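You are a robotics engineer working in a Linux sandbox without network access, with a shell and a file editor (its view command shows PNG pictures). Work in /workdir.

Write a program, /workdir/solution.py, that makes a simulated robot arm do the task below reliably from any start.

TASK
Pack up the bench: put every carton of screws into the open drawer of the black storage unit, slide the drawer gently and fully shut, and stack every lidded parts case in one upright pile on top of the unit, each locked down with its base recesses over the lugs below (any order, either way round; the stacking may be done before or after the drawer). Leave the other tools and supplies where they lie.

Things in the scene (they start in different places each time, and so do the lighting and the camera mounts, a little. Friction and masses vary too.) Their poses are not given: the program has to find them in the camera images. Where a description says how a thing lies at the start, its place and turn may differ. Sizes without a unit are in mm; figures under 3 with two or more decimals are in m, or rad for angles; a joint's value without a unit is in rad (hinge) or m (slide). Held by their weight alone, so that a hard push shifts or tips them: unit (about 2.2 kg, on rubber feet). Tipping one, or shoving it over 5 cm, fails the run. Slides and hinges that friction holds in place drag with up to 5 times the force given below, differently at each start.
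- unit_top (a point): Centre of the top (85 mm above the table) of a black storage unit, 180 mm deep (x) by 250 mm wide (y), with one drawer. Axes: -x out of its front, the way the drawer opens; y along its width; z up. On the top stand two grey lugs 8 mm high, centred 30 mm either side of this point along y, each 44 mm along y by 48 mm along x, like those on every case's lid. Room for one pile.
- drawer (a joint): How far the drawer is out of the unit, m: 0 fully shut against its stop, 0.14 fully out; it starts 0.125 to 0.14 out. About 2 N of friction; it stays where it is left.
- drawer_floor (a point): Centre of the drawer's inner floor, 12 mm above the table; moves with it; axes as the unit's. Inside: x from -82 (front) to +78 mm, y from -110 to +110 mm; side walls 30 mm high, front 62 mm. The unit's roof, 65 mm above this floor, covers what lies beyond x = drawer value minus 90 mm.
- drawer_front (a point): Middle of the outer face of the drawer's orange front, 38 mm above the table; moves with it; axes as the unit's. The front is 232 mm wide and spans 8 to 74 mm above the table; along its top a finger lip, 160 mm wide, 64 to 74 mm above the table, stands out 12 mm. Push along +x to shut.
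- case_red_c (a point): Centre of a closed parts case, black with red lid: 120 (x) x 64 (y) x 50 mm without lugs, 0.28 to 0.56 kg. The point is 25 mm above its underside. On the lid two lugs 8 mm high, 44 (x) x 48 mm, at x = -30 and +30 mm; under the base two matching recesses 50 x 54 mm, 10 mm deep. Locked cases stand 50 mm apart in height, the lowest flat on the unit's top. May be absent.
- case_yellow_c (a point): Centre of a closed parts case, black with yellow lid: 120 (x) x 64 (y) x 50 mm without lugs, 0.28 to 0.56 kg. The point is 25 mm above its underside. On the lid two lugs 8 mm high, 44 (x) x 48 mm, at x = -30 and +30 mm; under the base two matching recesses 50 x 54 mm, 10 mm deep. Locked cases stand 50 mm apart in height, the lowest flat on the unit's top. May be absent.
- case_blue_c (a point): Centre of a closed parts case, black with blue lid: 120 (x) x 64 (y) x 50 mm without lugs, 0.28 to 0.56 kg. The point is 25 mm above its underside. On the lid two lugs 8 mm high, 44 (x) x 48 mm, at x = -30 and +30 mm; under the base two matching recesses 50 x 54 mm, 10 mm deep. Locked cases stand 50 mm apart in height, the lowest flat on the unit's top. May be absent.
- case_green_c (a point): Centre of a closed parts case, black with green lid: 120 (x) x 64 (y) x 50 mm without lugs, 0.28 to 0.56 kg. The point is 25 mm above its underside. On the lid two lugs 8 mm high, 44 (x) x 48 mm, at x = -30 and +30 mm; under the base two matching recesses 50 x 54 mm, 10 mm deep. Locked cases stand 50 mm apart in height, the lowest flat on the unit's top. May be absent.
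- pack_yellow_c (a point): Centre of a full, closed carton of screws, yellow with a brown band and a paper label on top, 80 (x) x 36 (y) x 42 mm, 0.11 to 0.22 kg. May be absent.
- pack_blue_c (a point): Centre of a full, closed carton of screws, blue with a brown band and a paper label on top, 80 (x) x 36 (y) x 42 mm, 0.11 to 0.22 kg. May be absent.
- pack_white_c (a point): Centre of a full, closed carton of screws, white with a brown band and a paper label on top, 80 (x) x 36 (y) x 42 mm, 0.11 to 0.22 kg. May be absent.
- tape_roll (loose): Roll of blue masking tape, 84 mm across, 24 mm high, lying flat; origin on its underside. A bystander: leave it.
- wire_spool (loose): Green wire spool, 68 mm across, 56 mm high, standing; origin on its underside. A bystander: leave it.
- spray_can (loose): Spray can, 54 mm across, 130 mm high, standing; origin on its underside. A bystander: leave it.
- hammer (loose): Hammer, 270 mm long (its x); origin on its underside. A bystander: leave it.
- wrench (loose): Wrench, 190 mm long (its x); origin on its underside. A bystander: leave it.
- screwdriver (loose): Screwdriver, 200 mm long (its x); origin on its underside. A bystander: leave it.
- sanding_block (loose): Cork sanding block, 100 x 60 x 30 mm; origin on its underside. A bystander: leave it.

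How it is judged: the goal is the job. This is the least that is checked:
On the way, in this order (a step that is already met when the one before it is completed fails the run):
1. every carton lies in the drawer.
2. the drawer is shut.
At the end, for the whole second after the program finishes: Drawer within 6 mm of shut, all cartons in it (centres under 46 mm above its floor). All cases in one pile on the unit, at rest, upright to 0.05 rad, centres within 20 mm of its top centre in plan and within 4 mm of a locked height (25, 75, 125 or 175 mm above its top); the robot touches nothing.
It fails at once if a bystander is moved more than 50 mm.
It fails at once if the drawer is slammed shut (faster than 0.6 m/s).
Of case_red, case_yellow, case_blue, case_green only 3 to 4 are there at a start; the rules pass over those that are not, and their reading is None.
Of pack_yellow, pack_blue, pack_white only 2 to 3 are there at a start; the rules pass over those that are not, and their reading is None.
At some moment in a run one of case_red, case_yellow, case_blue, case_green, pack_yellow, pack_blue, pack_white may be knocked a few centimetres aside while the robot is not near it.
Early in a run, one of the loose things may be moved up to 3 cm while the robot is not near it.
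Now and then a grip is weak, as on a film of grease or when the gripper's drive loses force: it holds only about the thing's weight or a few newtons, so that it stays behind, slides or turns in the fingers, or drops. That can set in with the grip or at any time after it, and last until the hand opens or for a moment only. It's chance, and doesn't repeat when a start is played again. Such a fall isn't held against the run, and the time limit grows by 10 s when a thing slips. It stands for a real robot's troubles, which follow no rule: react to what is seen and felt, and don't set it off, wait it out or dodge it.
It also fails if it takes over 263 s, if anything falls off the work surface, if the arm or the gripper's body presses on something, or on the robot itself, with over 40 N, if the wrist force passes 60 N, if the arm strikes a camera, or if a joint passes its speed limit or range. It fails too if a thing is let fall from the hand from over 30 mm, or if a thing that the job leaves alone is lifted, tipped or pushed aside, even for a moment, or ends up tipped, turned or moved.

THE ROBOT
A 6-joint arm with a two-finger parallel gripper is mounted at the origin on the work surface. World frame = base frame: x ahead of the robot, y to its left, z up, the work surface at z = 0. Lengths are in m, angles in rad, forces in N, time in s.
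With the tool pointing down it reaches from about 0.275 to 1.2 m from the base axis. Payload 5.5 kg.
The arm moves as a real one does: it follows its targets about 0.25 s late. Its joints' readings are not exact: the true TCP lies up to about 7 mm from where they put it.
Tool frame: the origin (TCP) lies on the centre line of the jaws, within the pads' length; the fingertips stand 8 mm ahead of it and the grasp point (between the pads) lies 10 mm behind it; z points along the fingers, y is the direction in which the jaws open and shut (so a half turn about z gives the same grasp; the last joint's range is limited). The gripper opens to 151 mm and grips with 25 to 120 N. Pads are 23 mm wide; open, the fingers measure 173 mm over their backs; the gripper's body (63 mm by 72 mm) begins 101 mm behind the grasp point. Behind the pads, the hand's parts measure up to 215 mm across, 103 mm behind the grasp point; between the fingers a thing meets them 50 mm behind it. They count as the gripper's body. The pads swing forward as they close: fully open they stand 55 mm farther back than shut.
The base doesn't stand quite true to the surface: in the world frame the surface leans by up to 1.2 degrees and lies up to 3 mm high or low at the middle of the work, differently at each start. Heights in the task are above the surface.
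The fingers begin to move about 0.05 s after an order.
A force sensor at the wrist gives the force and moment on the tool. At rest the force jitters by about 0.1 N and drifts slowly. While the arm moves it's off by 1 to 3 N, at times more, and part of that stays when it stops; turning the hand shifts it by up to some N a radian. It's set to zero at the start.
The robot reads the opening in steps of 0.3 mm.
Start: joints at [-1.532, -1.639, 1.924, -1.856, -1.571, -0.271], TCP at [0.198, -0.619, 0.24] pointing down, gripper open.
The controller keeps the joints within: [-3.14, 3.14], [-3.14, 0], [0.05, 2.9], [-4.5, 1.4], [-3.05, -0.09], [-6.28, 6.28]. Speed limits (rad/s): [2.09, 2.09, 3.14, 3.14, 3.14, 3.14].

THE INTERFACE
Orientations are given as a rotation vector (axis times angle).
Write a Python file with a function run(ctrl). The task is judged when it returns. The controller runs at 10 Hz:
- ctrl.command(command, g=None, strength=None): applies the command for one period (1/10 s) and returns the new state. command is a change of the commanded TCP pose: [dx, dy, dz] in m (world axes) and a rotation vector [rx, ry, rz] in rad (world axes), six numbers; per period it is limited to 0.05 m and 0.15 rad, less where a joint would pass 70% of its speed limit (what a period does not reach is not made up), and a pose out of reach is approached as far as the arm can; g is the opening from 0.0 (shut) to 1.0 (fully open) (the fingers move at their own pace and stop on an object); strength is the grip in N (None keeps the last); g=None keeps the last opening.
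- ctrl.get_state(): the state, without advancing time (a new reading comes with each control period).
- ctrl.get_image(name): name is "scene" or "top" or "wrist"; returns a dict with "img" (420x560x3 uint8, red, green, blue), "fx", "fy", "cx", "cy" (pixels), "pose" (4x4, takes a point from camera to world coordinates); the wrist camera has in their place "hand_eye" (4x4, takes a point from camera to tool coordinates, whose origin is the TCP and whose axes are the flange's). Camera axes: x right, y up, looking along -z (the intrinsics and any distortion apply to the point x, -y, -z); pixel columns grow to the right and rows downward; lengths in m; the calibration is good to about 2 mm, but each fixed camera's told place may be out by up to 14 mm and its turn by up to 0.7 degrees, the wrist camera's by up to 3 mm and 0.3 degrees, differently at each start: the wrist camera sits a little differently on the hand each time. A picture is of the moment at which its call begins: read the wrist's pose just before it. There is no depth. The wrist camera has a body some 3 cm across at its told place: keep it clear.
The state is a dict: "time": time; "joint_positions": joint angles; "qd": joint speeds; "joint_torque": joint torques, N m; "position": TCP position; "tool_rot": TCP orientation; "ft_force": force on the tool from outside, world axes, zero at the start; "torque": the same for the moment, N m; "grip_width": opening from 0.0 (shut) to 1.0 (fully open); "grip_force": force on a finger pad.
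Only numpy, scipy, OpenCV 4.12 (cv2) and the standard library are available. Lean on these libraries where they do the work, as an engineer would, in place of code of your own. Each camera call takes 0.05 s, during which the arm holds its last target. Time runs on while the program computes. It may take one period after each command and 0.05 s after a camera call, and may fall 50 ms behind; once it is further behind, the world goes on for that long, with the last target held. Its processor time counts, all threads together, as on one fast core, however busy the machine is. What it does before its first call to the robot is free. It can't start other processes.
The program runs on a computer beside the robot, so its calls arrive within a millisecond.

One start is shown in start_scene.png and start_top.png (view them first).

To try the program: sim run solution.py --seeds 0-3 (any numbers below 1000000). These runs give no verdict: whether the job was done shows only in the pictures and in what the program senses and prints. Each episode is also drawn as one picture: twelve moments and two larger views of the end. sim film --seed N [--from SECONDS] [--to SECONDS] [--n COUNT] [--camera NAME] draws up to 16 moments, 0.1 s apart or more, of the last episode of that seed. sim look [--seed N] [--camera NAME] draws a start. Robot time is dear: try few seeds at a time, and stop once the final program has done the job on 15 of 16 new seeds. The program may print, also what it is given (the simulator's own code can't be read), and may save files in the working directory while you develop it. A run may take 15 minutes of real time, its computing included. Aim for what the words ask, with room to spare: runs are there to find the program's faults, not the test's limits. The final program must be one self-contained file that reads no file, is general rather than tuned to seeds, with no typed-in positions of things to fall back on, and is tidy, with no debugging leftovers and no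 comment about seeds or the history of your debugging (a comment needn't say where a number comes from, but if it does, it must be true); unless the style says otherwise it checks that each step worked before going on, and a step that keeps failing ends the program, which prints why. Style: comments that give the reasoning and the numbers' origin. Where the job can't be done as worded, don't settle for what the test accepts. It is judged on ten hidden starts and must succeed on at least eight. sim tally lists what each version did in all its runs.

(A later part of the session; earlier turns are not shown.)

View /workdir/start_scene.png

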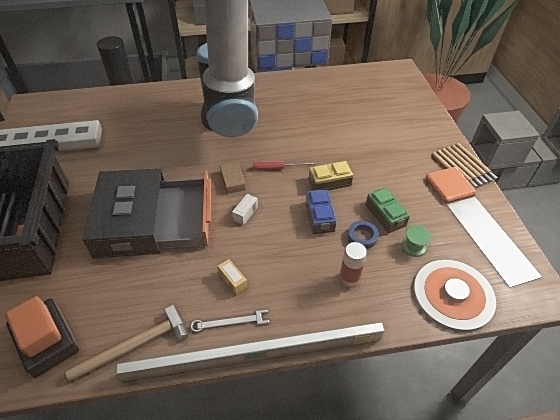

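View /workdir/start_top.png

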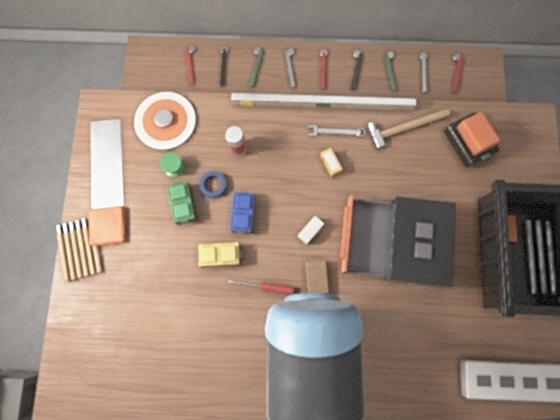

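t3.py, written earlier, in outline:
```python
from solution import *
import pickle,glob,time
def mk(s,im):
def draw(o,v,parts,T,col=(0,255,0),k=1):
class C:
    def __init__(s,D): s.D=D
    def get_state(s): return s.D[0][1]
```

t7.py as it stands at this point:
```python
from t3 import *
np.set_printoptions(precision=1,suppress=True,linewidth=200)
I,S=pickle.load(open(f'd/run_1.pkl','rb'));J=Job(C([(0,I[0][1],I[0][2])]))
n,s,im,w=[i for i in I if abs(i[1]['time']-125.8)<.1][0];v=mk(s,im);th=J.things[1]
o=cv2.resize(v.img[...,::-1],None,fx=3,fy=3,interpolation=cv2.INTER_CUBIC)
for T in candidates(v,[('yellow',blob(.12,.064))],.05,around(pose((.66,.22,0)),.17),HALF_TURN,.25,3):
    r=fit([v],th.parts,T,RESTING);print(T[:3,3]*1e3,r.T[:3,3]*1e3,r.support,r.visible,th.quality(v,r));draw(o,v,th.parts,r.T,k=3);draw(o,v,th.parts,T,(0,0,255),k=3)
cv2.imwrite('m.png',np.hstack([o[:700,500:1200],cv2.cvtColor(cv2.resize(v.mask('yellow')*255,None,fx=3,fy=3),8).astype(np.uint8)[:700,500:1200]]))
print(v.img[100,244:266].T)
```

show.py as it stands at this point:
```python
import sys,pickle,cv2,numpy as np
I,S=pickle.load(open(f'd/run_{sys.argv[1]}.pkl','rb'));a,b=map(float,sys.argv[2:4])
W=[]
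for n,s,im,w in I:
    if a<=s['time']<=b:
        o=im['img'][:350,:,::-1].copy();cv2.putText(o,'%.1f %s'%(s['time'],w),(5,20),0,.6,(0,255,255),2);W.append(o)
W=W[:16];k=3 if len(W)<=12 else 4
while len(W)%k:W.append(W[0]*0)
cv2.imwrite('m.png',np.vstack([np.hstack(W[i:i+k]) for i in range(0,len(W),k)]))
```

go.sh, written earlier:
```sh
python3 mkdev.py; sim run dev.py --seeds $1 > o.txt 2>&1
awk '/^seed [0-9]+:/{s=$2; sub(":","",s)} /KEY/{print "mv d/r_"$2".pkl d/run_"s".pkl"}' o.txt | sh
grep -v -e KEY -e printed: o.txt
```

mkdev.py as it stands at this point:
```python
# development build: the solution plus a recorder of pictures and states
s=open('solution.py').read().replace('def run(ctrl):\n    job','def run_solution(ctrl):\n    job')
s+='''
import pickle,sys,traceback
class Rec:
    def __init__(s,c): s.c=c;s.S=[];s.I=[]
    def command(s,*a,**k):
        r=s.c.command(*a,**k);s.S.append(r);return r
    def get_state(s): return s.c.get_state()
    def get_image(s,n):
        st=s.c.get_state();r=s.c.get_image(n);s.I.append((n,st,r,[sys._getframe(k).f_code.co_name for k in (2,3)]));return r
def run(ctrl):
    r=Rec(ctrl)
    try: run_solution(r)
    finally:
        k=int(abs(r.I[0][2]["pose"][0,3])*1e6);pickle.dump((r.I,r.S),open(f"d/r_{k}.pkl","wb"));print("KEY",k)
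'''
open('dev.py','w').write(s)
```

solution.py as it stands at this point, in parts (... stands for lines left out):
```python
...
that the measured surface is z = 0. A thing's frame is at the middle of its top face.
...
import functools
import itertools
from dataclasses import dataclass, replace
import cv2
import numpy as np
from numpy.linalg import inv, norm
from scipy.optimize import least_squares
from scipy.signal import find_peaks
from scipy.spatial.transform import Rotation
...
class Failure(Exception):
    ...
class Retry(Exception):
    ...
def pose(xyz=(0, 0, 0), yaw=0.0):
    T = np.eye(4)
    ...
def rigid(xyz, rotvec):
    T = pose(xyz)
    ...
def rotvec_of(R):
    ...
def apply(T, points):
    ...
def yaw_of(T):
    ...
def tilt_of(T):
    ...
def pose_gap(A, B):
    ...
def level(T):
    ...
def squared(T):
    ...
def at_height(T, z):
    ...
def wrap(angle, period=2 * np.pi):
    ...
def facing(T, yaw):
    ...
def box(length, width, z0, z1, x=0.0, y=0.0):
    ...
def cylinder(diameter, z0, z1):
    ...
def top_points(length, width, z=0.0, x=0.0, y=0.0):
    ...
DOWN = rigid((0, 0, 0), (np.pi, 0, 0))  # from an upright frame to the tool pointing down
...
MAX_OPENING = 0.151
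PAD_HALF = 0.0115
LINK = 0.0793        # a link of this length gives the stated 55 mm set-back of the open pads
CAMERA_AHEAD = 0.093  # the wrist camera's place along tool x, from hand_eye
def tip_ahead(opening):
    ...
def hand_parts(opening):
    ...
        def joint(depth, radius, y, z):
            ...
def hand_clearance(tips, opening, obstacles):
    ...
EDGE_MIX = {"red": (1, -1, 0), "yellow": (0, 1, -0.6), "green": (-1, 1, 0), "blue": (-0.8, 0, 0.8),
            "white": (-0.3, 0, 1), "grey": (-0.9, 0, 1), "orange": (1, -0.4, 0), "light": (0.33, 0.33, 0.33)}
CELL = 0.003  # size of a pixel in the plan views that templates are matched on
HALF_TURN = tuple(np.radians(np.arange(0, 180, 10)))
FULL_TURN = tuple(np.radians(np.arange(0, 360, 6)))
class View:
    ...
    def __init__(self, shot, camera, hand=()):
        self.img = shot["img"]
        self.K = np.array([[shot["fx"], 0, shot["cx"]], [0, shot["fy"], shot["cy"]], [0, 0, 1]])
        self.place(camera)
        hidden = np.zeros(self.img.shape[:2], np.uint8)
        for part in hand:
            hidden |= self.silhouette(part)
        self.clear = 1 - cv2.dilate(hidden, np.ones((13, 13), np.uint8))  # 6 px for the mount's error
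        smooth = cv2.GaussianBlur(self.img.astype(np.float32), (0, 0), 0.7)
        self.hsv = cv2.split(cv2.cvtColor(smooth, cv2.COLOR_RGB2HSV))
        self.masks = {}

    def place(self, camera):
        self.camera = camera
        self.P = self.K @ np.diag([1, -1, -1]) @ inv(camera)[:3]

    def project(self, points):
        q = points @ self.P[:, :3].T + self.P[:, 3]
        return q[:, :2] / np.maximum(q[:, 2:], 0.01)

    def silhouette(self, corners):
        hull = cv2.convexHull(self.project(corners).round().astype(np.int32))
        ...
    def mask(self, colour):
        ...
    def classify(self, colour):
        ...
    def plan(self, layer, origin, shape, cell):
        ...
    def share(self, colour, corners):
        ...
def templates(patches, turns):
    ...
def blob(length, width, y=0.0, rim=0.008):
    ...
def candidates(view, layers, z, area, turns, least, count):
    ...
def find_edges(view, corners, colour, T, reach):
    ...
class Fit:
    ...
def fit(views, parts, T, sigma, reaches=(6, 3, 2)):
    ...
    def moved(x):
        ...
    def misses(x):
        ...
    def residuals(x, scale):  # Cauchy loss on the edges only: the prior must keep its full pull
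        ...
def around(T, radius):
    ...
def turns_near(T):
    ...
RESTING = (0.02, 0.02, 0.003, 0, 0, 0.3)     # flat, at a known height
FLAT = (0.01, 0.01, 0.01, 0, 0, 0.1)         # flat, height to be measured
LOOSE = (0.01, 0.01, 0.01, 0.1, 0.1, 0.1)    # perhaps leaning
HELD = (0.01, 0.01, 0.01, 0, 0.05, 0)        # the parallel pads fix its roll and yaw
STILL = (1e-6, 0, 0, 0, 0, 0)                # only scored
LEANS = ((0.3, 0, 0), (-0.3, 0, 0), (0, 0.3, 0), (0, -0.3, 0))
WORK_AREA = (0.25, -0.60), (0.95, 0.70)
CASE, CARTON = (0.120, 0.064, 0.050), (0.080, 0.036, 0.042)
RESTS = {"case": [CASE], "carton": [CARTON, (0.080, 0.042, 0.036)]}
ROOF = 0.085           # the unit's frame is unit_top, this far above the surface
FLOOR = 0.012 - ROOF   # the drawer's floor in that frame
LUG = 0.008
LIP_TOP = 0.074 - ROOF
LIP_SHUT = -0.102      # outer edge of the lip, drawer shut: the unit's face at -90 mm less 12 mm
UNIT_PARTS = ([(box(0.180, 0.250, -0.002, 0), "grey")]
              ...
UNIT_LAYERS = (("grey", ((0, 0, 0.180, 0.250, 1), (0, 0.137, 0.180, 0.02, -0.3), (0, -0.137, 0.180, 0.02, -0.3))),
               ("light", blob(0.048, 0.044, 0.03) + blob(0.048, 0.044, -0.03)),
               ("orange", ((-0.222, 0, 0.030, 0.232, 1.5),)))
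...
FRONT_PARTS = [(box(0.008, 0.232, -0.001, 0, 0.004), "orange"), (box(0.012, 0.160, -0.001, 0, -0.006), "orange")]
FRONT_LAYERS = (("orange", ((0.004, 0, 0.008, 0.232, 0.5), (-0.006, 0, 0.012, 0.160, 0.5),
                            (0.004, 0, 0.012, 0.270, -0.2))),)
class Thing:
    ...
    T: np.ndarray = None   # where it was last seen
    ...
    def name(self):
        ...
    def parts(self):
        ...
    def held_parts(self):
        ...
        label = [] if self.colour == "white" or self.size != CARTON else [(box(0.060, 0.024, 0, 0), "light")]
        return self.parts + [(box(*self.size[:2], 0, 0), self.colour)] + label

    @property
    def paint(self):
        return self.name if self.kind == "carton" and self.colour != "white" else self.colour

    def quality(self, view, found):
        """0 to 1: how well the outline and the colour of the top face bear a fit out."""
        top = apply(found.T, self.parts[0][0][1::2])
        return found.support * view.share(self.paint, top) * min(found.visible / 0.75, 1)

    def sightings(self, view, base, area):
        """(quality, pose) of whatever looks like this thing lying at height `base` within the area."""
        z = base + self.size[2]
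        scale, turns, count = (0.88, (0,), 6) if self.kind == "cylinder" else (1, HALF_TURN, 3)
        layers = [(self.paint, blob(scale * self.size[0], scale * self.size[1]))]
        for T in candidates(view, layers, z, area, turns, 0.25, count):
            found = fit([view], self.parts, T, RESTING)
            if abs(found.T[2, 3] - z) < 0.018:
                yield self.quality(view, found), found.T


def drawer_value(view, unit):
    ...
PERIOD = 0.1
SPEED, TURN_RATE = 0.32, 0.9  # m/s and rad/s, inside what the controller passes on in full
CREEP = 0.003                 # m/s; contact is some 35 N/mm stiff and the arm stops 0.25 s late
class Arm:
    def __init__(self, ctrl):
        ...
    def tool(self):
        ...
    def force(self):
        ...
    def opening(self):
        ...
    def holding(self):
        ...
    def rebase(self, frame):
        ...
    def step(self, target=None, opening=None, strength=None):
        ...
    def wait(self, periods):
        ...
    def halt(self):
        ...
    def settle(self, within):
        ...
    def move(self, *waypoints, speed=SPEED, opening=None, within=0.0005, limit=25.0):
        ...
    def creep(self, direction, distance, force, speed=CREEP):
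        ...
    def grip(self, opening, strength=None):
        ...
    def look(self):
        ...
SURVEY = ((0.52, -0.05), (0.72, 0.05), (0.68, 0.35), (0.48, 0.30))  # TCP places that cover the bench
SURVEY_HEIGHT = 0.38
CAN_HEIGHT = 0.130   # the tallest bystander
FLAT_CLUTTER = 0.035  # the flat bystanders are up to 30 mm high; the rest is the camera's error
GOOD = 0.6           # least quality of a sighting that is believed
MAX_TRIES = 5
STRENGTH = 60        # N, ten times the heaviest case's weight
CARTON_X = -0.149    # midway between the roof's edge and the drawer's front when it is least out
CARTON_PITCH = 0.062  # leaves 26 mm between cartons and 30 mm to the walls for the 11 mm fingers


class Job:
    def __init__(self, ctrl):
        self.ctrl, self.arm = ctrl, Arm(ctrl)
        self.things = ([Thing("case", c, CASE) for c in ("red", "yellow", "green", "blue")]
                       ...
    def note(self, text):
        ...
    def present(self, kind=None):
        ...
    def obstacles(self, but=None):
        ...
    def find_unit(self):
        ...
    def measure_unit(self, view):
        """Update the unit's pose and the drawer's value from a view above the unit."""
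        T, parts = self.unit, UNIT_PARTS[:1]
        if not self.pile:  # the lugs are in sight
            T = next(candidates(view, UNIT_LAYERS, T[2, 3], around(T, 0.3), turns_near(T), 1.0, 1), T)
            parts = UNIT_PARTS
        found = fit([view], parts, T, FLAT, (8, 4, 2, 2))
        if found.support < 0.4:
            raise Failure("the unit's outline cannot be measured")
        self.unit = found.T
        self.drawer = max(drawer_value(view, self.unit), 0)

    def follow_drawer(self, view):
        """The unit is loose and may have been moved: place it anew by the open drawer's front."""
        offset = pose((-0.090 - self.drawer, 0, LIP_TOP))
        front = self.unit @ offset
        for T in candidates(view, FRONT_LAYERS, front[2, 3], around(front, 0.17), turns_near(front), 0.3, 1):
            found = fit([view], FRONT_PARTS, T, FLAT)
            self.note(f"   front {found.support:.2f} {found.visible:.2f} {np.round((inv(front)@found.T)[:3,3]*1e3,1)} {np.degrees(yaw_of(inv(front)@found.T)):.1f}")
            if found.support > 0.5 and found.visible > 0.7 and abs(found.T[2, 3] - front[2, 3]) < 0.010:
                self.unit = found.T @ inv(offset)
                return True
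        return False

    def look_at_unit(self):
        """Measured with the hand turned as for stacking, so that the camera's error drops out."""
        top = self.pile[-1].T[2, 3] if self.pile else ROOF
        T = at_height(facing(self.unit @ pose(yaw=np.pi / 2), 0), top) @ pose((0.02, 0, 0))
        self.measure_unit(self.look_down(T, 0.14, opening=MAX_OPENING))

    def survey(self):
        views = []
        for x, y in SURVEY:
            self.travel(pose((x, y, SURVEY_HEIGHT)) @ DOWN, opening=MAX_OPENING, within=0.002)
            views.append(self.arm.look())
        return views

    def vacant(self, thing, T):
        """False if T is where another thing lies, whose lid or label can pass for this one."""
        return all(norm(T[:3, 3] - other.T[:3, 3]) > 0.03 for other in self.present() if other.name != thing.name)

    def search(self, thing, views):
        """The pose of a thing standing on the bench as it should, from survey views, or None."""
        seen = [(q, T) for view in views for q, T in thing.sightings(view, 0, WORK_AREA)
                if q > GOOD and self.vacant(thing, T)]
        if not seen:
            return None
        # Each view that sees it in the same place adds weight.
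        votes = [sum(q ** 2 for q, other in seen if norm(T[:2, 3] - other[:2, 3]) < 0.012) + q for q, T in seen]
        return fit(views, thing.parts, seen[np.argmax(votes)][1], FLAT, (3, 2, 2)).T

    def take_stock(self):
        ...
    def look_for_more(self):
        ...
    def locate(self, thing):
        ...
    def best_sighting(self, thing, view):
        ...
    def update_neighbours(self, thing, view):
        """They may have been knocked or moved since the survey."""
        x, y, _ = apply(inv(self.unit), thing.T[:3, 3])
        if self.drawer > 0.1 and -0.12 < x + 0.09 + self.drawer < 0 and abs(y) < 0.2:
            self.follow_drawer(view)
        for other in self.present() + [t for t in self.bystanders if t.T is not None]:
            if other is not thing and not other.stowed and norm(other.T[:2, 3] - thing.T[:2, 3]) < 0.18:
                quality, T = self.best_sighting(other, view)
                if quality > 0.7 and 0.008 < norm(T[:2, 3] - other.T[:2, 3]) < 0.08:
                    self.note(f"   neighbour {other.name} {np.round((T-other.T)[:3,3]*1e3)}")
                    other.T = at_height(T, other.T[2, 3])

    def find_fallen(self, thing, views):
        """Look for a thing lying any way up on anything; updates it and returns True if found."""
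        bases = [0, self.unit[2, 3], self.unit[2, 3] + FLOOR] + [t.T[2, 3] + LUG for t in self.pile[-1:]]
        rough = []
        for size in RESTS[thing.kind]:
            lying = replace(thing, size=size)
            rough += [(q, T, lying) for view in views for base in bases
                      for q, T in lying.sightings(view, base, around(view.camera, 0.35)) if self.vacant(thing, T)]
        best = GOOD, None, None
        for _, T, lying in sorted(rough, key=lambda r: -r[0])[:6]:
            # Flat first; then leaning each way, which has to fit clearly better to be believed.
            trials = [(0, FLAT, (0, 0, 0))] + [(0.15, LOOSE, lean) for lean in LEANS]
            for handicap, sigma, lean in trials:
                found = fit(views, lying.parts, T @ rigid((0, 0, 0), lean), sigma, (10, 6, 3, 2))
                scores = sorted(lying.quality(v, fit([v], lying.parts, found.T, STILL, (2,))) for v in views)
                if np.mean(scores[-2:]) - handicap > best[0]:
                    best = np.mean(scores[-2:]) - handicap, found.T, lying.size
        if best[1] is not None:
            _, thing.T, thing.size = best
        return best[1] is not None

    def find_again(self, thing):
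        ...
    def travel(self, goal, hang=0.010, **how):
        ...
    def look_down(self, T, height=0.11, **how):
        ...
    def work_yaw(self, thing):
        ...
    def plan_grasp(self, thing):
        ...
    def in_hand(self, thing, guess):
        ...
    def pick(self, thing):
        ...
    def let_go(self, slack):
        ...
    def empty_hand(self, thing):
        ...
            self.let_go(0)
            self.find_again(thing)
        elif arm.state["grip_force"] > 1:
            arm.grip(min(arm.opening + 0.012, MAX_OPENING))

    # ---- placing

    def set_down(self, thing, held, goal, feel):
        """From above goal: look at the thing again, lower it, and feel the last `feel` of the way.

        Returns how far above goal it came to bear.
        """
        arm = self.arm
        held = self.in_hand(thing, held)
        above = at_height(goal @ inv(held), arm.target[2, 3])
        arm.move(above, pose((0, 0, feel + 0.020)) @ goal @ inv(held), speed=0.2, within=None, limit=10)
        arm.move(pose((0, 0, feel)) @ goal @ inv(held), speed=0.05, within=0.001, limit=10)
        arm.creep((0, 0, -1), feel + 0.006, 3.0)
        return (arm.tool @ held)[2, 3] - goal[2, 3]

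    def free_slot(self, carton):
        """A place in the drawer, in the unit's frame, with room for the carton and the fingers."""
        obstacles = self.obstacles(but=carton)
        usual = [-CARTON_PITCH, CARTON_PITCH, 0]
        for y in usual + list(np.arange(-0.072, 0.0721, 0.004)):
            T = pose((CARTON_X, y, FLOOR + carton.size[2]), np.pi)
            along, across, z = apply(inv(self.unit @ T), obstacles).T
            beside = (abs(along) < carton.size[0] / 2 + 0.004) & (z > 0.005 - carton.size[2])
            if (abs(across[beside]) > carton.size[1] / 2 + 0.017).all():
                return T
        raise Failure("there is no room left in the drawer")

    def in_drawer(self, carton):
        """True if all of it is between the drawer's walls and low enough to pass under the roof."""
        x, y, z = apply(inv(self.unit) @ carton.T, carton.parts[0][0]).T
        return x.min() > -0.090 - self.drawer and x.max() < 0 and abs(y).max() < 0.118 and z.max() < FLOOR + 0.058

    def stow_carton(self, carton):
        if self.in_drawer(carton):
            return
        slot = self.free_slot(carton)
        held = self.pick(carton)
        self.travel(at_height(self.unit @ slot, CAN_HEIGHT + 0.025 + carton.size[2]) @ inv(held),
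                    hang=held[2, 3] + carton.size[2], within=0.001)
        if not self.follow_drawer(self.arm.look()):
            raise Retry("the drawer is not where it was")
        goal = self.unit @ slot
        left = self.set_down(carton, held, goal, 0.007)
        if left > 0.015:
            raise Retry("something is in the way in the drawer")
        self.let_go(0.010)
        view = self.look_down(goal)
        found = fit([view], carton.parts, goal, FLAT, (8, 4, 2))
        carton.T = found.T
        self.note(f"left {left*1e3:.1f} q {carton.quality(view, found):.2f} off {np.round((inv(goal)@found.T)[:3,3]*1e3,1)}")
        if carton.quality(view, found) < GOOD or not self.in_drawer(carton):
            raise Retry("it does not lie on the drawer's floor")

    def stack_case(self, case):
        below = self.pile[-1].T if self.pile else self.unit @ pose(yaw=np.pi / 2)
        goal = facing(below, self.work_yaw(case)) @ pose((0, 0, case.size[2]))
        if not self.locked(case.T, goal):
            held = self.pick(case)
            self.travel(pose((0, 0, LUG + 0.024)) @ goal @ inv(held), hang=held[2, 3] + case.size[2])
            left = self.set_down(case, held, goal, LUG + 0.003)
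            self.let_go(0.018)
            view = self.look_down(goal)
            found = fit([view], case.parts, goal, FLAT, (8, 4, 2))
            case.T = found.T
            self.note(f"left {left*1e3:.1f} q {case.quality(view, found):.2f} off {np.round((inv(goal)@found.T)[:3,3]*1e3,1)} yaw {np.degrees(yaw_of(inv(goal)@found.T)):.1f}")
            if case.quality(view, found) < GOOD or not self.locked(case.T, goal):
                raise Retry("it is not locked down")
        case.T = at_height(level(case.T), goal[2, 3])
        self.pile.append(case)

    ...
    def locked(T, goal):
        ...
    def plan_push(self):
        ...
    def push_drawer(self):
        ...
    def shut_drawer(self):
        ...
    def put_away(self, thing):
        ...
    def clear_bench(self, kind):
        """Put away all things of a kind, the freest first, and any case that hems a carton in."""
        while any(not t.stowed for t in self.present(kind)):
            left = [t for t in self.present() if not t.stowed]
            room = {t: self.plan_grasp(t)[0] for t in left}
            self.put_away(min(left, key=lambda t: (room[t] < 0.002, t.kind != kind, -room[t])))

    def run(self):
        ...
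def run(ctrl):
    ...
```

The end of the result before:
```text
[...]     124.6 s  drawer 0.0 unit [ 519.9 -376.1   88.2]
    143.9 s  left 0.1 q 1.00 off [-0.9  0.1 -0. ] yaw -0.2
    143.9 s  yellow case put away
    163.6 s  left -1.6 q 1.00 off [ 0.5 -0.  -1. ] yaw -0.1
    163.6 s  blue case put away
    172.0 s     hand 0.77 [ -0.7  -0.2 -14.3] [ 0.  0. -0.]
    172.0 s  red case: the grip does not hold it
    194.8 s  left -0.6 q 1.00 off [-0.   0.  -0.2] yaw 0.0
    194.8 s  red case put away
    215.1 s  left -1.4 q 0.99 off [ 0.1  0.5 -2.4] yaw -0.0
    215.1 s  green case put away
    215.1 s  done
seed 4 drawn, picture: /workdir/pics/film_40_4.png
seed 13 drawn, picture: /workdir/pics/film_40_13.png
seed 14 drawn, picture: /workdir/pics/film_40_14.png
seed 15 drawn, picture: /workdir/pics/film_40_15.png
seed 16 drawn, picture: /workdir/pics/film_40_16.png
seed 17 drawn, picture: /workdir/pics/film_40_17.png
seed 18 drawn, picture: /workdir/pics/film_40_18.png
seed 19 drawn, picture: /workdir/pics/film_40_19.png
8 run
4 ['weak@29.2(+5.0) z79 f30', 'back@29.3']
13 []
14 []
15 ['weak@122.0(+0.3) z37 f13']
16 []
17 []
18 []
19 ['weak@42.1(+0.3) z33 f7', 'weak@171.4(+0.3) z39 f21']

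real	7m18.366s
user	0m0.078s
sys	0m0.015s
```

```bash
cd /workdir; cat > t7.py <<'E'
from t3 import *
np.set_printoptions(precision=1,suppress=True,linewidth=200)
I,S=pickle.load(open(f'd/run_14.pkl','rb'));J=Job(C([(0,I[0][1],I[0][2])]))
n,s,im,w=[i for i in I if i[1]['time']>121 and i[3][1]=='locate'][0];v=mk(s,im);th=J.things[1]
o=cv2.resize(v.img[...,::-1],None,fx=3,fy=3,interpolation=cv2.INTER_CUBIC)
for T in candidates(v,[('yellow',blob(.12,.064))],.053,around(pose((.58,.345,0)),.16),HALF_TURN,.25,3):
    r=fit([v],th.parts,T,RESTING);print(T[:3,3]*1e3,r.T[:3,3]*1e3,r.support,r.visible,th.quality(v,r));draw(o,v,th.parts,r.T,k=3);draw(o,v,th.parts,T,(0,0,255),k=3)
cv2.imwrite('m2.png',np.hstack([o[:700,500:1200],cv2.cvtColor(cv2.resize(v.mask('yellow')*255,None,fx=3,fy=3),8).astype(np.uint8)[:700,500:1200]]))
print(v.img[100,244:266].T)
E
python3 t7.py; python3 show.py 14 50 64
```

View /workdir/m2.png

View /workdir/m.png

```text
[579. 344.  53.] [579.7 345.3  51.6] 1.0 1.0 1.0
[621. 335.  53.] [627.3 332.8  52.4] 0.5178571428571429 0.7832167832167832 0.3078773243363991
[552. 377.  53.] [560.9 379.7  55. ] 0.3968253968253968 1.0 0.22160891523545265
[[161 159 160 158 158 158 156 148 146 135 187 237 226 201 200 196 184 179 186 197 201 207]
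 [131 129 131 129 129 128 127 119 118 107 160 211 201 177 176 172 160 155 163 173 177 183]
 [106 105 106 104 104 104 101  92  86  70 115 157 141 113 110 106  95  90  97 107 110 115]]
```

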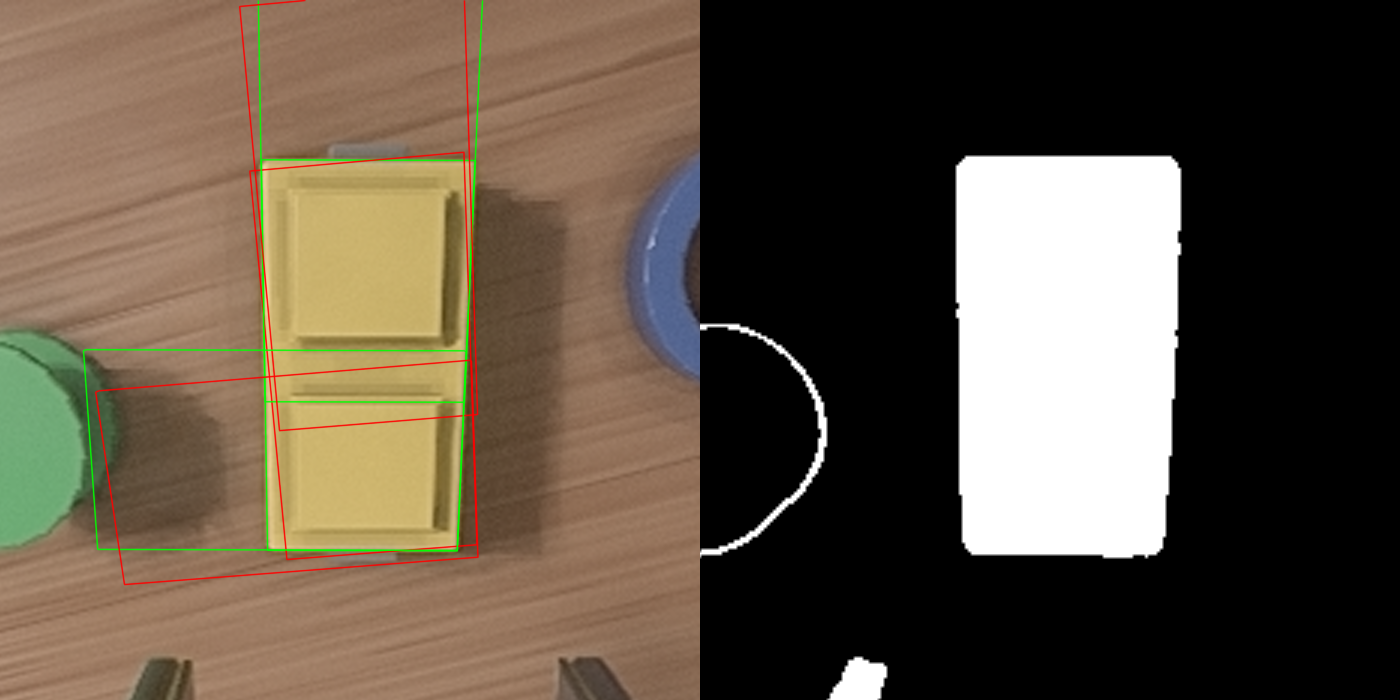

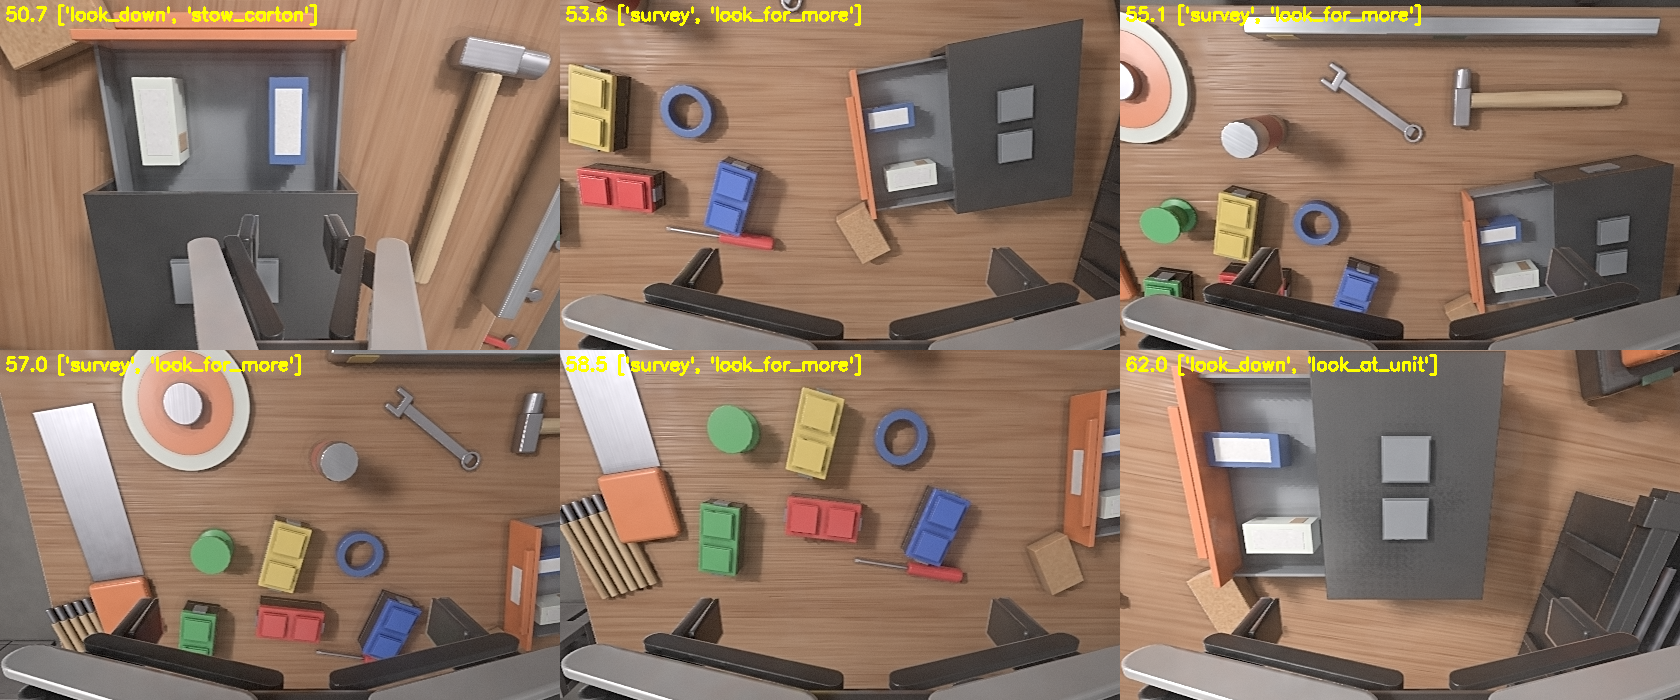

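```bash
cd /workdir; python3 - <<'E'
exec(open('ed.py').read())
cut("    def follow_drawer","    def look_at_unit",'''    def move_unit(self, T):
        for carton in self.present("carton"):
            if carton.stowed:
                carton.T = T @ inv(self.unit) @ carton.T
        self.unit = T

    def find_front(self, view):
        """How the open drawer's front is shifted from where it was, in its own frame, or None."""
        front = self.unit @ pose((-0.090 - self.drawer, 0, LIP_TOP))
        for T in candidates(view, FRONT_LAYERS, front[2, 3], around(front, 0.17), turns_near(front), 0.3, 1):
            found = fit([view], FRONT_PARTS, T, FLAT)
            self.note(f"   front {found.support:.2f} {found.visible:.2f} {np.round((inv(front)@found.T)[:3,3]*1e3,1)} {np.degrees(yaw_of(inv(front)@found.T)):.1f}")
            if found.support > 0.5 and found.visible > 0.7 and abs(found.T[2, 3] - front[2, 3]) < 0.010:
                return found.T @ inv(front)
        return None

''')
rep("How the open drawer's front is shifted from where it was, in its own frame, or None.","The unit is loose: the motion of the open drawer's front since it was last seen, or None.")
rep("        self.unit = found.T\n        self.drawer","        self.move_unit(found.T)\n        self.drawer")
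cut("        if self.drawer > 0.1 and -0.12","        for other in self.present() +",'''        if self.drawer > 0.1 and -0.12 < x + 0.09 + self.drawer < 0 and abs(y) < 0.2:
            motion = self.find_front(view)
            if motion is not None:  # from the side, only its distance can be trusted
                self.move_unit(self.unit @ pose(((inv(self.unit) @ motion @ self.unit)[0, 3], 0, 0)))
''')
cut("                quality, T = self.best_sighting(other, view)","    def find_fallen",'''                self.follow(other, view)

    def follow(self, thing, view):
        quality, T = self.best_sighting(thing, view)
        if quality > 0.7 and 0.008 < norm(T[:2, 3] - thing.T[:2, 3]) < 0.10:
            self.note(f"   neighbour {thing.name} {np.round((T-thing.T)[:3,3]*1e3)}")
            thing.T = at_height(T, thing.T[2, 3])

''')
cut("    def vacant","    def search",'''    def vacant(self, thing, T):
        """False for a carton where another thing lies, whose lid or label can pass for it."""
        return thing.kind != "carton" or not any(
            (abs(apply(inv(other.T), T[:3, 3])) < (other.size[0] / 2, other.size[1] / 2, 0.025)).all()
            for other in self.present() if other.name != thing.name)

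''')
rep('''        return fit(views, thing.parts, seen[np.argmax(votes)][1], FLAT, (3, 2, 2)).T
''','''        T = fit(views, thing.parts, seen[np.argmax(votes)][1], FLAT, (3, 2, 2)).T
        return T if self.vacant(thing, T) else None
''')
cut("    def set_down","    def in_drawer",'''    def set_down(self, thing, held, goal, feel):
        """From above goal, lower the thing and feel the last `feel` of the way.

        It is measured in the hand 20 mm before that, the most it can have slid without falling.
        Returns how far above goal it came to bear.
        """
        arm = self.arm
        hover = pose((0, 0, feel + 0.020)) @ goal
        arm.move(at_height(hover @ inv(held), arm.target[2, 3]), speed=0.2, within=0.004, limit=10)
        arm.move(hover @ inv(held), speed=0.15, within=0.001, limit=10)
        held = self.in_hand(thing, held)
        arm.move(*(pose((0, 0, z)) @ goal @ inv(held) for z in (feel + 0.012, feel)), speed=0.06, within=0.001, limit=10)
        arm.creep((0, 0, -1), feel + 0.006, 3.0)
        return (arm.tool @ held)[2, 3] - goal[2, 3]

    def free_slot(self, carton):
        """A place on the drawer's floor with room for the carton and the fingers, or None."""
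        obstacles = self.obstacles(but=carton)
        for y in SLOTS + tuple(np.arange(-0.068, 0.0681, 0.004)):
            T = self.unit @ pose((CARTON_X, y, FLOOR + carton.size[2]), np.pi)
            along, across, z = apply(inv(T), obstacles).T
            beside = (abs(along) < carton.size[0] / 2 + 0.004) & (z > 0.005 - carton.size[2])
            if (abs(across[beside]) > carton.size[1] / 2 + 0.017).all():
                return T
        return None

''')
rep("CARTON_PITCH = 0.062  # leaves","SLOTS = (-0.062, 0.062, 0)  # leave")
cut("    def stow_carton","        left = self.set_down(carton",'''    def check_drawer(self, carton, held):
        """With the carton in hand, look past it at the drawer and its contents, which may have moved."""
        top = max([CAN_HEIGHT] + [case.T[2, 3] + LUG for case in self.pile])
        over = self.unit @ pose((CARTON_X + 0.05, 0, 0), np.pi)
        self.travel(at_height(over, top + 0.025 + carton.size[2]) @ inv(held),
                    hang=held[2, 3] + carton.size[2], within=0.001)
        view = self.arm.look()
        motion = self.find_front(view)
        if motion is None:
            raise Retry("the drawer is not where it was")
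        self.move_unit(motion @ self.unit)
        inside = [t for t in self.present("carton") if t.stowed]
        for other in inside:
            self.follow(other, view)
        if self.free_slot(carton) is None:
            for other in inside:
                other.stowed = min(abs(apply(inv(self.unit), other.T[:3, 3])[1] - y) for y in SLOTS[:2]) < 0.008
            raise Retry("the cartons in the drawer have to be tidied first")

    def stow_carton(self, carton):
        waiting = [t for t in self.present("carton") if t is not carton and not self.in_drawer(t)]
        if self.in_drawer(carton) and all(self.free_slot(t) is not None for t in waiting):
            return
        held = self.pick(carton)
        self.check_drawer(carton, held)
        goal = self.free_slot(carton)
''')
cut("    def stack_case","            self.let_go(0.018)",'''    def seat(self, case):
        """Where the case belongs: locked onto the pile, or onto the unit's lugs."""
        below = self.pile[-1].T if self.pile else self.unit @ pose(yaw=np.pi / 2)
        return facing(below, self.work_yaw(case)) @ pose((0, 0, case.size[2]))

    def check_pile(self, case, held):
        """With the case in hand, look past it at the front half of the top lid, which may have been knocked."""
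        hover = pose((0, 0, LUG + 0.024)) @ self.seat(case) @ inv(held)
        back = pose((-0.085 - held[0, 3], 0, 0)) if self.pile else np.eye(4)
        self.travel(hover @ back, hang=held[2, 3] + case.size[2])
        if self.pile:
            top, view = self.pile[-1], self.arm.look()
            view.hide(apply(self.arm.tool @ held, box(0.128, 0.064, -0.050, LUG)))
            found = fit([view], top.parts, top.T, (0.005, 0.005, 0.001, 0, 0, 0.05), (6, 3, 2))
            self.note(f"   pile {found.support:.2f} {found.visible:.2f} {np.round((inv(top.T)@found.T)[:3,3]*1e3,1)} {np.degrees(yaw_of(inv(top.T)@found.T)):.1f}")
            if found.support < 0.6:
                self.pile.pop().stowed = False
                raise Retry("the pile is not as it was left")
            if pose_gap(at_height(found.T, top.T[2, 3]), top.T) > 0.003:  # else keep the fuller earlier view
                top.T = at_height(found.T, top.T[2, 3])

    def stack_case(self, case):
        goal = self.seat(case)
        if not self.locked(case.T, goal):
            held = self.pick(case)
            self.check_pile(case, held)
            goal = self.seat(case)
            left = self.set_down(case, held, goal, LUG + 0.003)
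''')
cut("        hidden = np.zeros(self.img","        smooth =",'''        self.clear = np.ones(self.img.shape[:2], np.uint8)
        self.hide(*hand)
''')
rep('''    def project(self''','''    def hide(self, *parts):
        hidden = sum(map(self.silhouette, parts), np.zeros_like(self.clear))
        self.clear[cv2.dilate(hidden, np.ones((13, 13), np.uint8)) > 0] = 0  # 6 px for the mount's error

    def project(self''')
rep('''            self.put_away(min(left, key=lambda t: (room[t] < 0.002, t.kind != kind, -room[t])))''','''            # What lies on or in the unit is in the way of the rest, so it goes first.
            astray = {t: norm(t.T[:2, 3] - self.unit[:2, 3]) < 0.13 or self.in_drawer(t) for t in left}
            self.put_away(min(left, key=lambda t: (not astray[t], room[t] < 0.002, t.kind != kind, -room[t])))''')
rep('''        return found.support * view.share(self.paint, top) * min(found.visible / 0.75, 1)
''','''        quality = found.support * view.share(self.paint, top) * min(found.visible / 0.75, 1)
        if labelled:
            quality *= min(2 * view.share("white", apply(found.T, box(0.050, 0.018, 0, 0))), 1)
        return quality
''')
rep("def quality(self, view, found):","def quality(self, view, found, labelled=False):")
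rep("def sightings(self, view, base, area):","def sightings(self, view, base, area, labelled=False):")
rep("yield self.quality(view, found), found.T","yield self.quality(view, found, labelled), found.T")
rep("thing.sightings(view, 0, WORK_AREA)",'thing.sightings(view, 0, WORK_AREA, thing.kind == "carton")')
save()
s=open('mkdev.py').read()
s=s.replace("r=s.c.command(*a,**k);s.S","""a=list(a)
        if DROP and s.S:
            st=s.S[-1];holding=st['grip_force']>40 and st['grip_width']>.15
            if holding and not s.was: s.n+=1
            s.was=holding
            y=DROP.get(s.n)
            if holding and y is not None and st['position'][2]>.12 and st['position'][1]<y:
                s.inj=3;DROP.pop(s.n);print('INJECT',st['time'],st['position'])
            if s.inj:
                s.inj-=1;a[1]=st['grip_width']+.05 if s.inj else 0
        r=s.c.command(*a,**k);s.S""").replace("s.S=[];","s.S=[];s.n=0;s.was=False;s.inj=0;")
s=s.replace("open('dev.py'","import os;s+='\\nDROP='+os.environ.get('DROP','{}')+'\\n'\nopen('dev.py'")
open('mkdev.py','w').write(s)
E
python3 t3.py | grep carton | cut -c1-60;  DROP='{1:0.0,5:0.1}' sh go.sh 14,19,20,21
```

```text
seed 14: ran (210.17 s, 8.78 s of it while the program computed)
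  peaks (forces smoothed over 0.04 s; joint_speed as a share of its limit): {'wrist_N': 16.21, 'joint_speed': 0.36}
     10.6 s  found red case, yellow case, green case, blue case, blue carton, white carton
     17.6 s     front 0.67 0.94 [ 2.2 -0.4  0.9] 0.3
    INJECT 25.6 [ 0.6071566  -0.01968275  0.19010356]
     26.2 s  white carton: it slipped out of the fingers
     30.9 s  refound (0.08, 0.036, 0.042) [ 544. -176.   56.] tilt 0
     35.4 s  white carton put away
     37.0 s     front 0.61 0.82 [ 2.7 13.5 -5.2] 0.2
     46.1 s     front 0.78 1.00 [-3.2 -0.2 -3.1] -0.0
     48.9 s     hand 0.66 [-0.  -0.1  0.8] [-0.   2.3  0. ]
     52.6 s  left 6.4 q 1.00 off [2.2 0.3 4.5]
     52.6 s  blue carton put away
     75.5 s  pushed to -112.6 [-4.7 10.8  9.2]
     79.3 s  drawer 0.0 unit [ 564.8 -302.2   87.5]
     97.6 s  left -0.3 q 1.00 off [ 0.1  0.4 -0.2] yaw 0.0
     97.6 s  blue case put away
    INJECT 108.3083 [0.44686664 0.07728174 0.20673336]
    110.1 s     pile 1.00 0.62 [-0.2 -0.2 -0.4] -0.0
    111.9 s     hand 0.00 [0. 0. 0.] [-0. -0. -0.]
    111.9 s  green case: it is not where it should be in the hand
    136.3 s  refound (0.12, 0.064, 0.05) [465.  34.  48.] tilt 0
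    144.4 s     hand 1.00 [ -0.8  -0.  -14.4] [ 0.   0.5 -0. ]
    144.4 s  green case: the grip does not hold it
    157.9 s     pile 1.00 0.62 [-0.1 -0.3 -0.5] 0.0
    166.9 s  left -1.2 q 0.99 off [ 0.4  0.7 -1.3] yaw -0.1
    166.9 s  green case put away
    179.2 s     pile 0.98 0.62 [-0.1 -0.4 -0.9] -0.1
    181.1 s     hand 0.80 [ 0.2  0.  -0.9] [ 0.  -2.9  0. ]
    187.9 s  left 0.2 q 1.00 off [-1.5  0.7  0.5] yaw 0.1
    187.9 s  yellow case put away
    200.0 s     pile 1.00 0.62 [-0.4 -0.4  0.7] 0.0
    201.8 s     hand 0.96 [ 0.2  0.3 -0.2] [ 0.  -1.9  0. ]
    208.8 s  left -0.4 q 1.00 off [-0.5  0.5  0.7] yaw 0.1
    208.8 s  red case put away
    208.8 s  done
seed 19: ran (205.16 s, 7.01 s of it while the program computed)
  peaks (forces smoothed over 0.04 s; joint_speed as a share of its limit): {'wrist_N': 20.91, 'joint_speed': 0.42}
     10.7 s  found red case, yellow case, green case, blue case, yellow carton, blue carton, white carton
     16.5 s     neighbour white carton [-33. -21.  -0.]
     23.5 s     hand 0.92 [-0.8  3.  -1.8] [-0.   0.4 -0. ]
    INJECT 25.0917 [ 0.53459203 -0.02088764  0.19062208]
     25.7 s  yellow carton: it slipped out of the fingers
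     29.8 s  refound (0.08, 0.042, 0.036) [ 597. -134.   35.] tilt 0
     42.0 s     hand 0.99 [-1.1 -0.1 -3.1] [0.  0.3 0. ]
     45.3 s     front 0.72 1.00 [ 5.3 -4.5 -1.7] 0.3
     52.7 s  left 3.7 q 1.00 off [0.7 0.1 6.2]
     52.7 s  white carton put away
     54.9 s     front 0.63 0.93 [  0.7 -24.   -1.3] -0.0
     64.3 s     front 0.79 1.00 [-0.8  0.1 -0.7] -0.1
     72.0 s  left 3.2 q 1.00 off [ 0.8 -0.2  3.8]
     72.0 s  blue carton put away
     94.4 s  left 0.4 q 1.00 off [-1.   0.1 -0.2] yaw -0.2
     94.4 s  yellow case put away
    INJECT 103.6333 [0.38846388 0.08185865 0.20890646]
    105.6 s     pile 1.00 0.62 [-0.3 -0.2  0.8] -0.0
    107.4 s     hand 0.00 [-0.  0.  0.] [-0. -0. -0.]
    107.4 s  blue case: it is not where it should be in the hand
    123.1 s  refound (0.12, 0.064, 0.05) [429.  20.  60.] tilt 29
    130.7 s     hand 0.57 [ -2.4   3.4 -15.6] [ 0.  -0.6  0. ]
    130.7 s  blue case: the grip does not hold it
    144.0 s     pile 1.00 0.62 [-0.4 -0.2  0.9] -0.0
    153.1 s  left -1.4 q 1.00 off [ 0.4 -0.1 -1. ] yaw -0.0
    153.1 s  blue case put away
    166.1 s     pile 0.99 0.62 [-0.2 -0.3 -0.7] 0.0
    174.9 s  left -0.6 q 1.00 off [ 0.  0. -0.] yaw 0.1
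    174.9 s  red case put away
    187.3 s     pile 1.00 0.26 [-0.  -0.8  0.2] -0.1
    196.6 s  left -0.8 q 0.98 off [ 0.1  0.5 -2.1] yaw -0.0
    196.6 s  green case put away
    201.8 s     front 0.73 0.81 [ 3.1 -4.3  3. ] 0.1
    201.8 s  yellow carton: there is no room for the fingers
    202.6 s     front 0.70 0.84 [ 0.4  7.3 -0.1] 0.1
    202.6 s  yellow carton: there is no room for the fingers
    203.2 s     front 0.76 0.81 [ 0.1 -3.1 -0.6] 0.1
    203.2 s  yellow carton: there is no room for the fingers
    203.7 s     front 0.75 0.80 [-0.1 -3.2 -0.3] 0.1
    203.7 s  yellow carton: there is no room for the fingers
    203.7 s  stopped: the yellow carton could not be put away in 5 tries
seed 20: ran (216.62 s, 8.18 s of it while the program computed)
  peaks (forces smoothed over 0.04 s; joint_speed as a share of its limit): {'wrist_N': 33.48, 'joint_speed': 0.41}
     10.8 s  found red case, yellow case, blue case, yellow carton, blue carton
    INJECT 24.65 [ 0.6782021  -0.01421561  0.13132712]
     25.2 s  yellow carton: it slipped out of the fingers
     29.4 s  refound (0.08, 0.042, 0.036) [728. -63.  42.] tilt 0
     39.4 s     hand 0.57 [-1.1  2.2 -8. ] [-0.  -4.8  0. ]
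     39.4 s  yellow carton: the grip does not hold it
     51.3 s     hand 0.72 [-1.   1.2 -7.8] [ 0. -5.  0.]
     51.3 s  yellow carton: the grip does not hold it
     63.7 s     hand 0.80 [-0.9  0.1 -2.7] [-0.  -3.4 -0. ]
     66.2 s     front 0.79 1.00 [ 1.3 -0.8 -2.1] 0.0
     73.8 s  left 2.8 q 0.89 off [0.2 0.6 4. ]
     73.8 s  yellow carton put away
    INJECT 83.7833 [0.49452308 0.00816423 0.12813025]
     85.8 s     front 0.79 1.00 [-0.2  0.  -1.4] -0.0
     88.5 s     hand 0.00 [-0.  0.  0.] [ 0. -0.  0.]
     88.5 s  blue carton: it is not where it should be in the hand
    103.5 s  refound (0.08, 0.042, 0.036) [528. -62.  36.] tilt 0
    106.8 s     front 0.47 0.85 [-8.5 -1.1 23.6] -0.2
    116.2 s     front 0.79 1.00 [-0.   0.1  0.3] 0.1
    119.0 s     hand 0.77 [ 0.8  0.5 -5.9] [-0.  12.3  0. ]
    122.6 s  left 7.0 q 0.83 off [ 2.7 -0.5  4.6]
    122.6 s  blue carton put away
    146.0 s  pushed to -111.7 [-4.4 17.4 16.8]
    149.8 s  drawer 0.0 unit [ 490.2 -359.6   88.3]
    153.2 s     neighbour grey cylinder [ 12.   1. -13.]
    170.6 s  left -2.0 q 0.93 off [-0.4  0.9 -0.5] yaw -0.0
    170.6 s  red case put away
    183.8 s     pile 0.95 0.62 [-0.  -0.3 -0.2] 0.1
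    192.4 s  left 0.1 q 1.00 off [-0.4  0.7 -0.8] yaw 0.1
    192.4 s  yellow case put away
    206.1 s     pile 1.00 0.62 [-0.5 -0.4  0.6] 0.1
    215.3 s  left -1.5 q 0.98 off [-0.2  0.5 -1.2] yaw 0.0
    215.3 s  blue case put away
    215.3 s  done
seed 21: ran (248.4 s, 8.25 s of it while the program computed)
  peaks (forces smoothed over 0.04 s; joint_speed as a share of its limit): {'wrist_N': 39.9, 'joint_speed': 0.43}
     10.8 s  found yellow case, green case, blue case, yellow carton, blue carton, white carton
     23.5 s     hand 1.00 [-0.3  1.4 -3.3] [0.  0.6 0. ]
    INJECT 24.9417 [ 0.53398465 -0.01622259  0.19794247]
     25.5 s  white carton: it slipped out of the fingers
     29.6 s  refound (0.08, 0.036, 0.042) [ 531. -101.   39.] tilt 0
     34.8 s     front 0.45 0.73 [-12.6 -40.3  33.2] 0.3
     44.4 s     front 0.79 1.00 [-1.9 -2.3 -4.4] -0.0
     51.6 s  left 4.4 q 1.00 off [ 0.8 -0.4  5.2]
     51.6 s  yellow carton put away
     53.1 s     front 0.69 1.00 [-4.5 -6.6 18.9] 0.2
     62.3 s     front 0.78 1.00 [ 6.8 -0.6 -1.3] 0.2
     69.7 s  left 3.9 q 1.00 off [ 0.8 -0.3  5.3]
     69.7 s  white carton put away
     81.7 s     front 0.78 1.00 [-0.7  3.  -8.1] -0.0
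     85.5 s  blue carton: the hand ran into something
    INJECT 105.075 [ 0.55084977 -0.01249685  0.12954002]
    107.1 s     front 0.78 1.00 [ 0.2 -1.5  3.6] -0.0
    109.8 s     hand 0.00 [-0.  0.  0.] [ 0.  0. -0.]
    109.8 s  blue carton: it is not where it should be in the hand
    121.7 s     moved blue carton [-59. -52.  -2.]
    128.7 s  refound (0.08, 0.042, 0.036) [493. -63.  36.] tilt 0
    134.4 s     front 0.62 0.67 [ -2.6 -36.2  26.8] 0.3
    145.9 s     front 0.80 1.00 [ 0.5 -1.4  4.5] -0.0
    148.6 s     hand 0.78 [ 2.8  0.6 -3.6] [-0.  13.3  0. ]
    158.3 s  left -1.4 q 0.90 off [-2.4 -2.2  3.9]
    158.3 s  blue carton put away
    180.3 s  pushed to -113.0 [ 0.9 13.1 11.1]
    184.2 s  drawer 0.0 unit [ 502.9 -377.4   87.3]
    187.6 s     neighbour blue case [ 43. -17.  -2.]
    204.4 s  left 1.2 q 1.00 off [-1.1  0.1 -0. ] yaw -0.1
    204.4 s  yellow case put away
    216.1 s     pile 1.00 0.62 [-0.3 -0.1  0.8] 0.1
    225.0 s  left -0.9 q 1.00 off [ 0.4  0.1 -1.6] yaw -0.1
    225.0 s  green case put away
    238.2 s     pile 1.00 0.62 [ 0.  -0.  -0.8] 0.0
    247.1 s  left -0.5 q 1.00 off [ 0.3  0.1 -0.4] yaw 0.1
    247.1 s  blue case put away
    247.1 s  done
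seed 14 drawn, picture: /workdir/pics/film_44_14.png
seed 19 drawn, picture: /workdir/pics/film_44_19.png
seed 20 drawn, picture: /workdir/pics/film_44_20.png
seed 21 drawn, picture: /workdir/pics/film_44_21.png
4 run
Traceback (most recent call last):
  File "/workdir/t3.py", line 18, in <module>
    J.unit=J.find_unit();u=J.unit;J.measure_unit(V[0],True);print(u[:3,3]*1e3,J.unit[:3,3]*1e3,np.degrees([yaw_of(u),yaw_of(J.unit)]),J.drawer,fit(V[:1],UNIT_PARTS,J.unit,RESTING,(2,)).support)
                                  ~~~~~~~~~~~~~~^^^^^^^^^^^
TypeError: Job.measure_unit() takes 2 positional arguments but 3 were given
```

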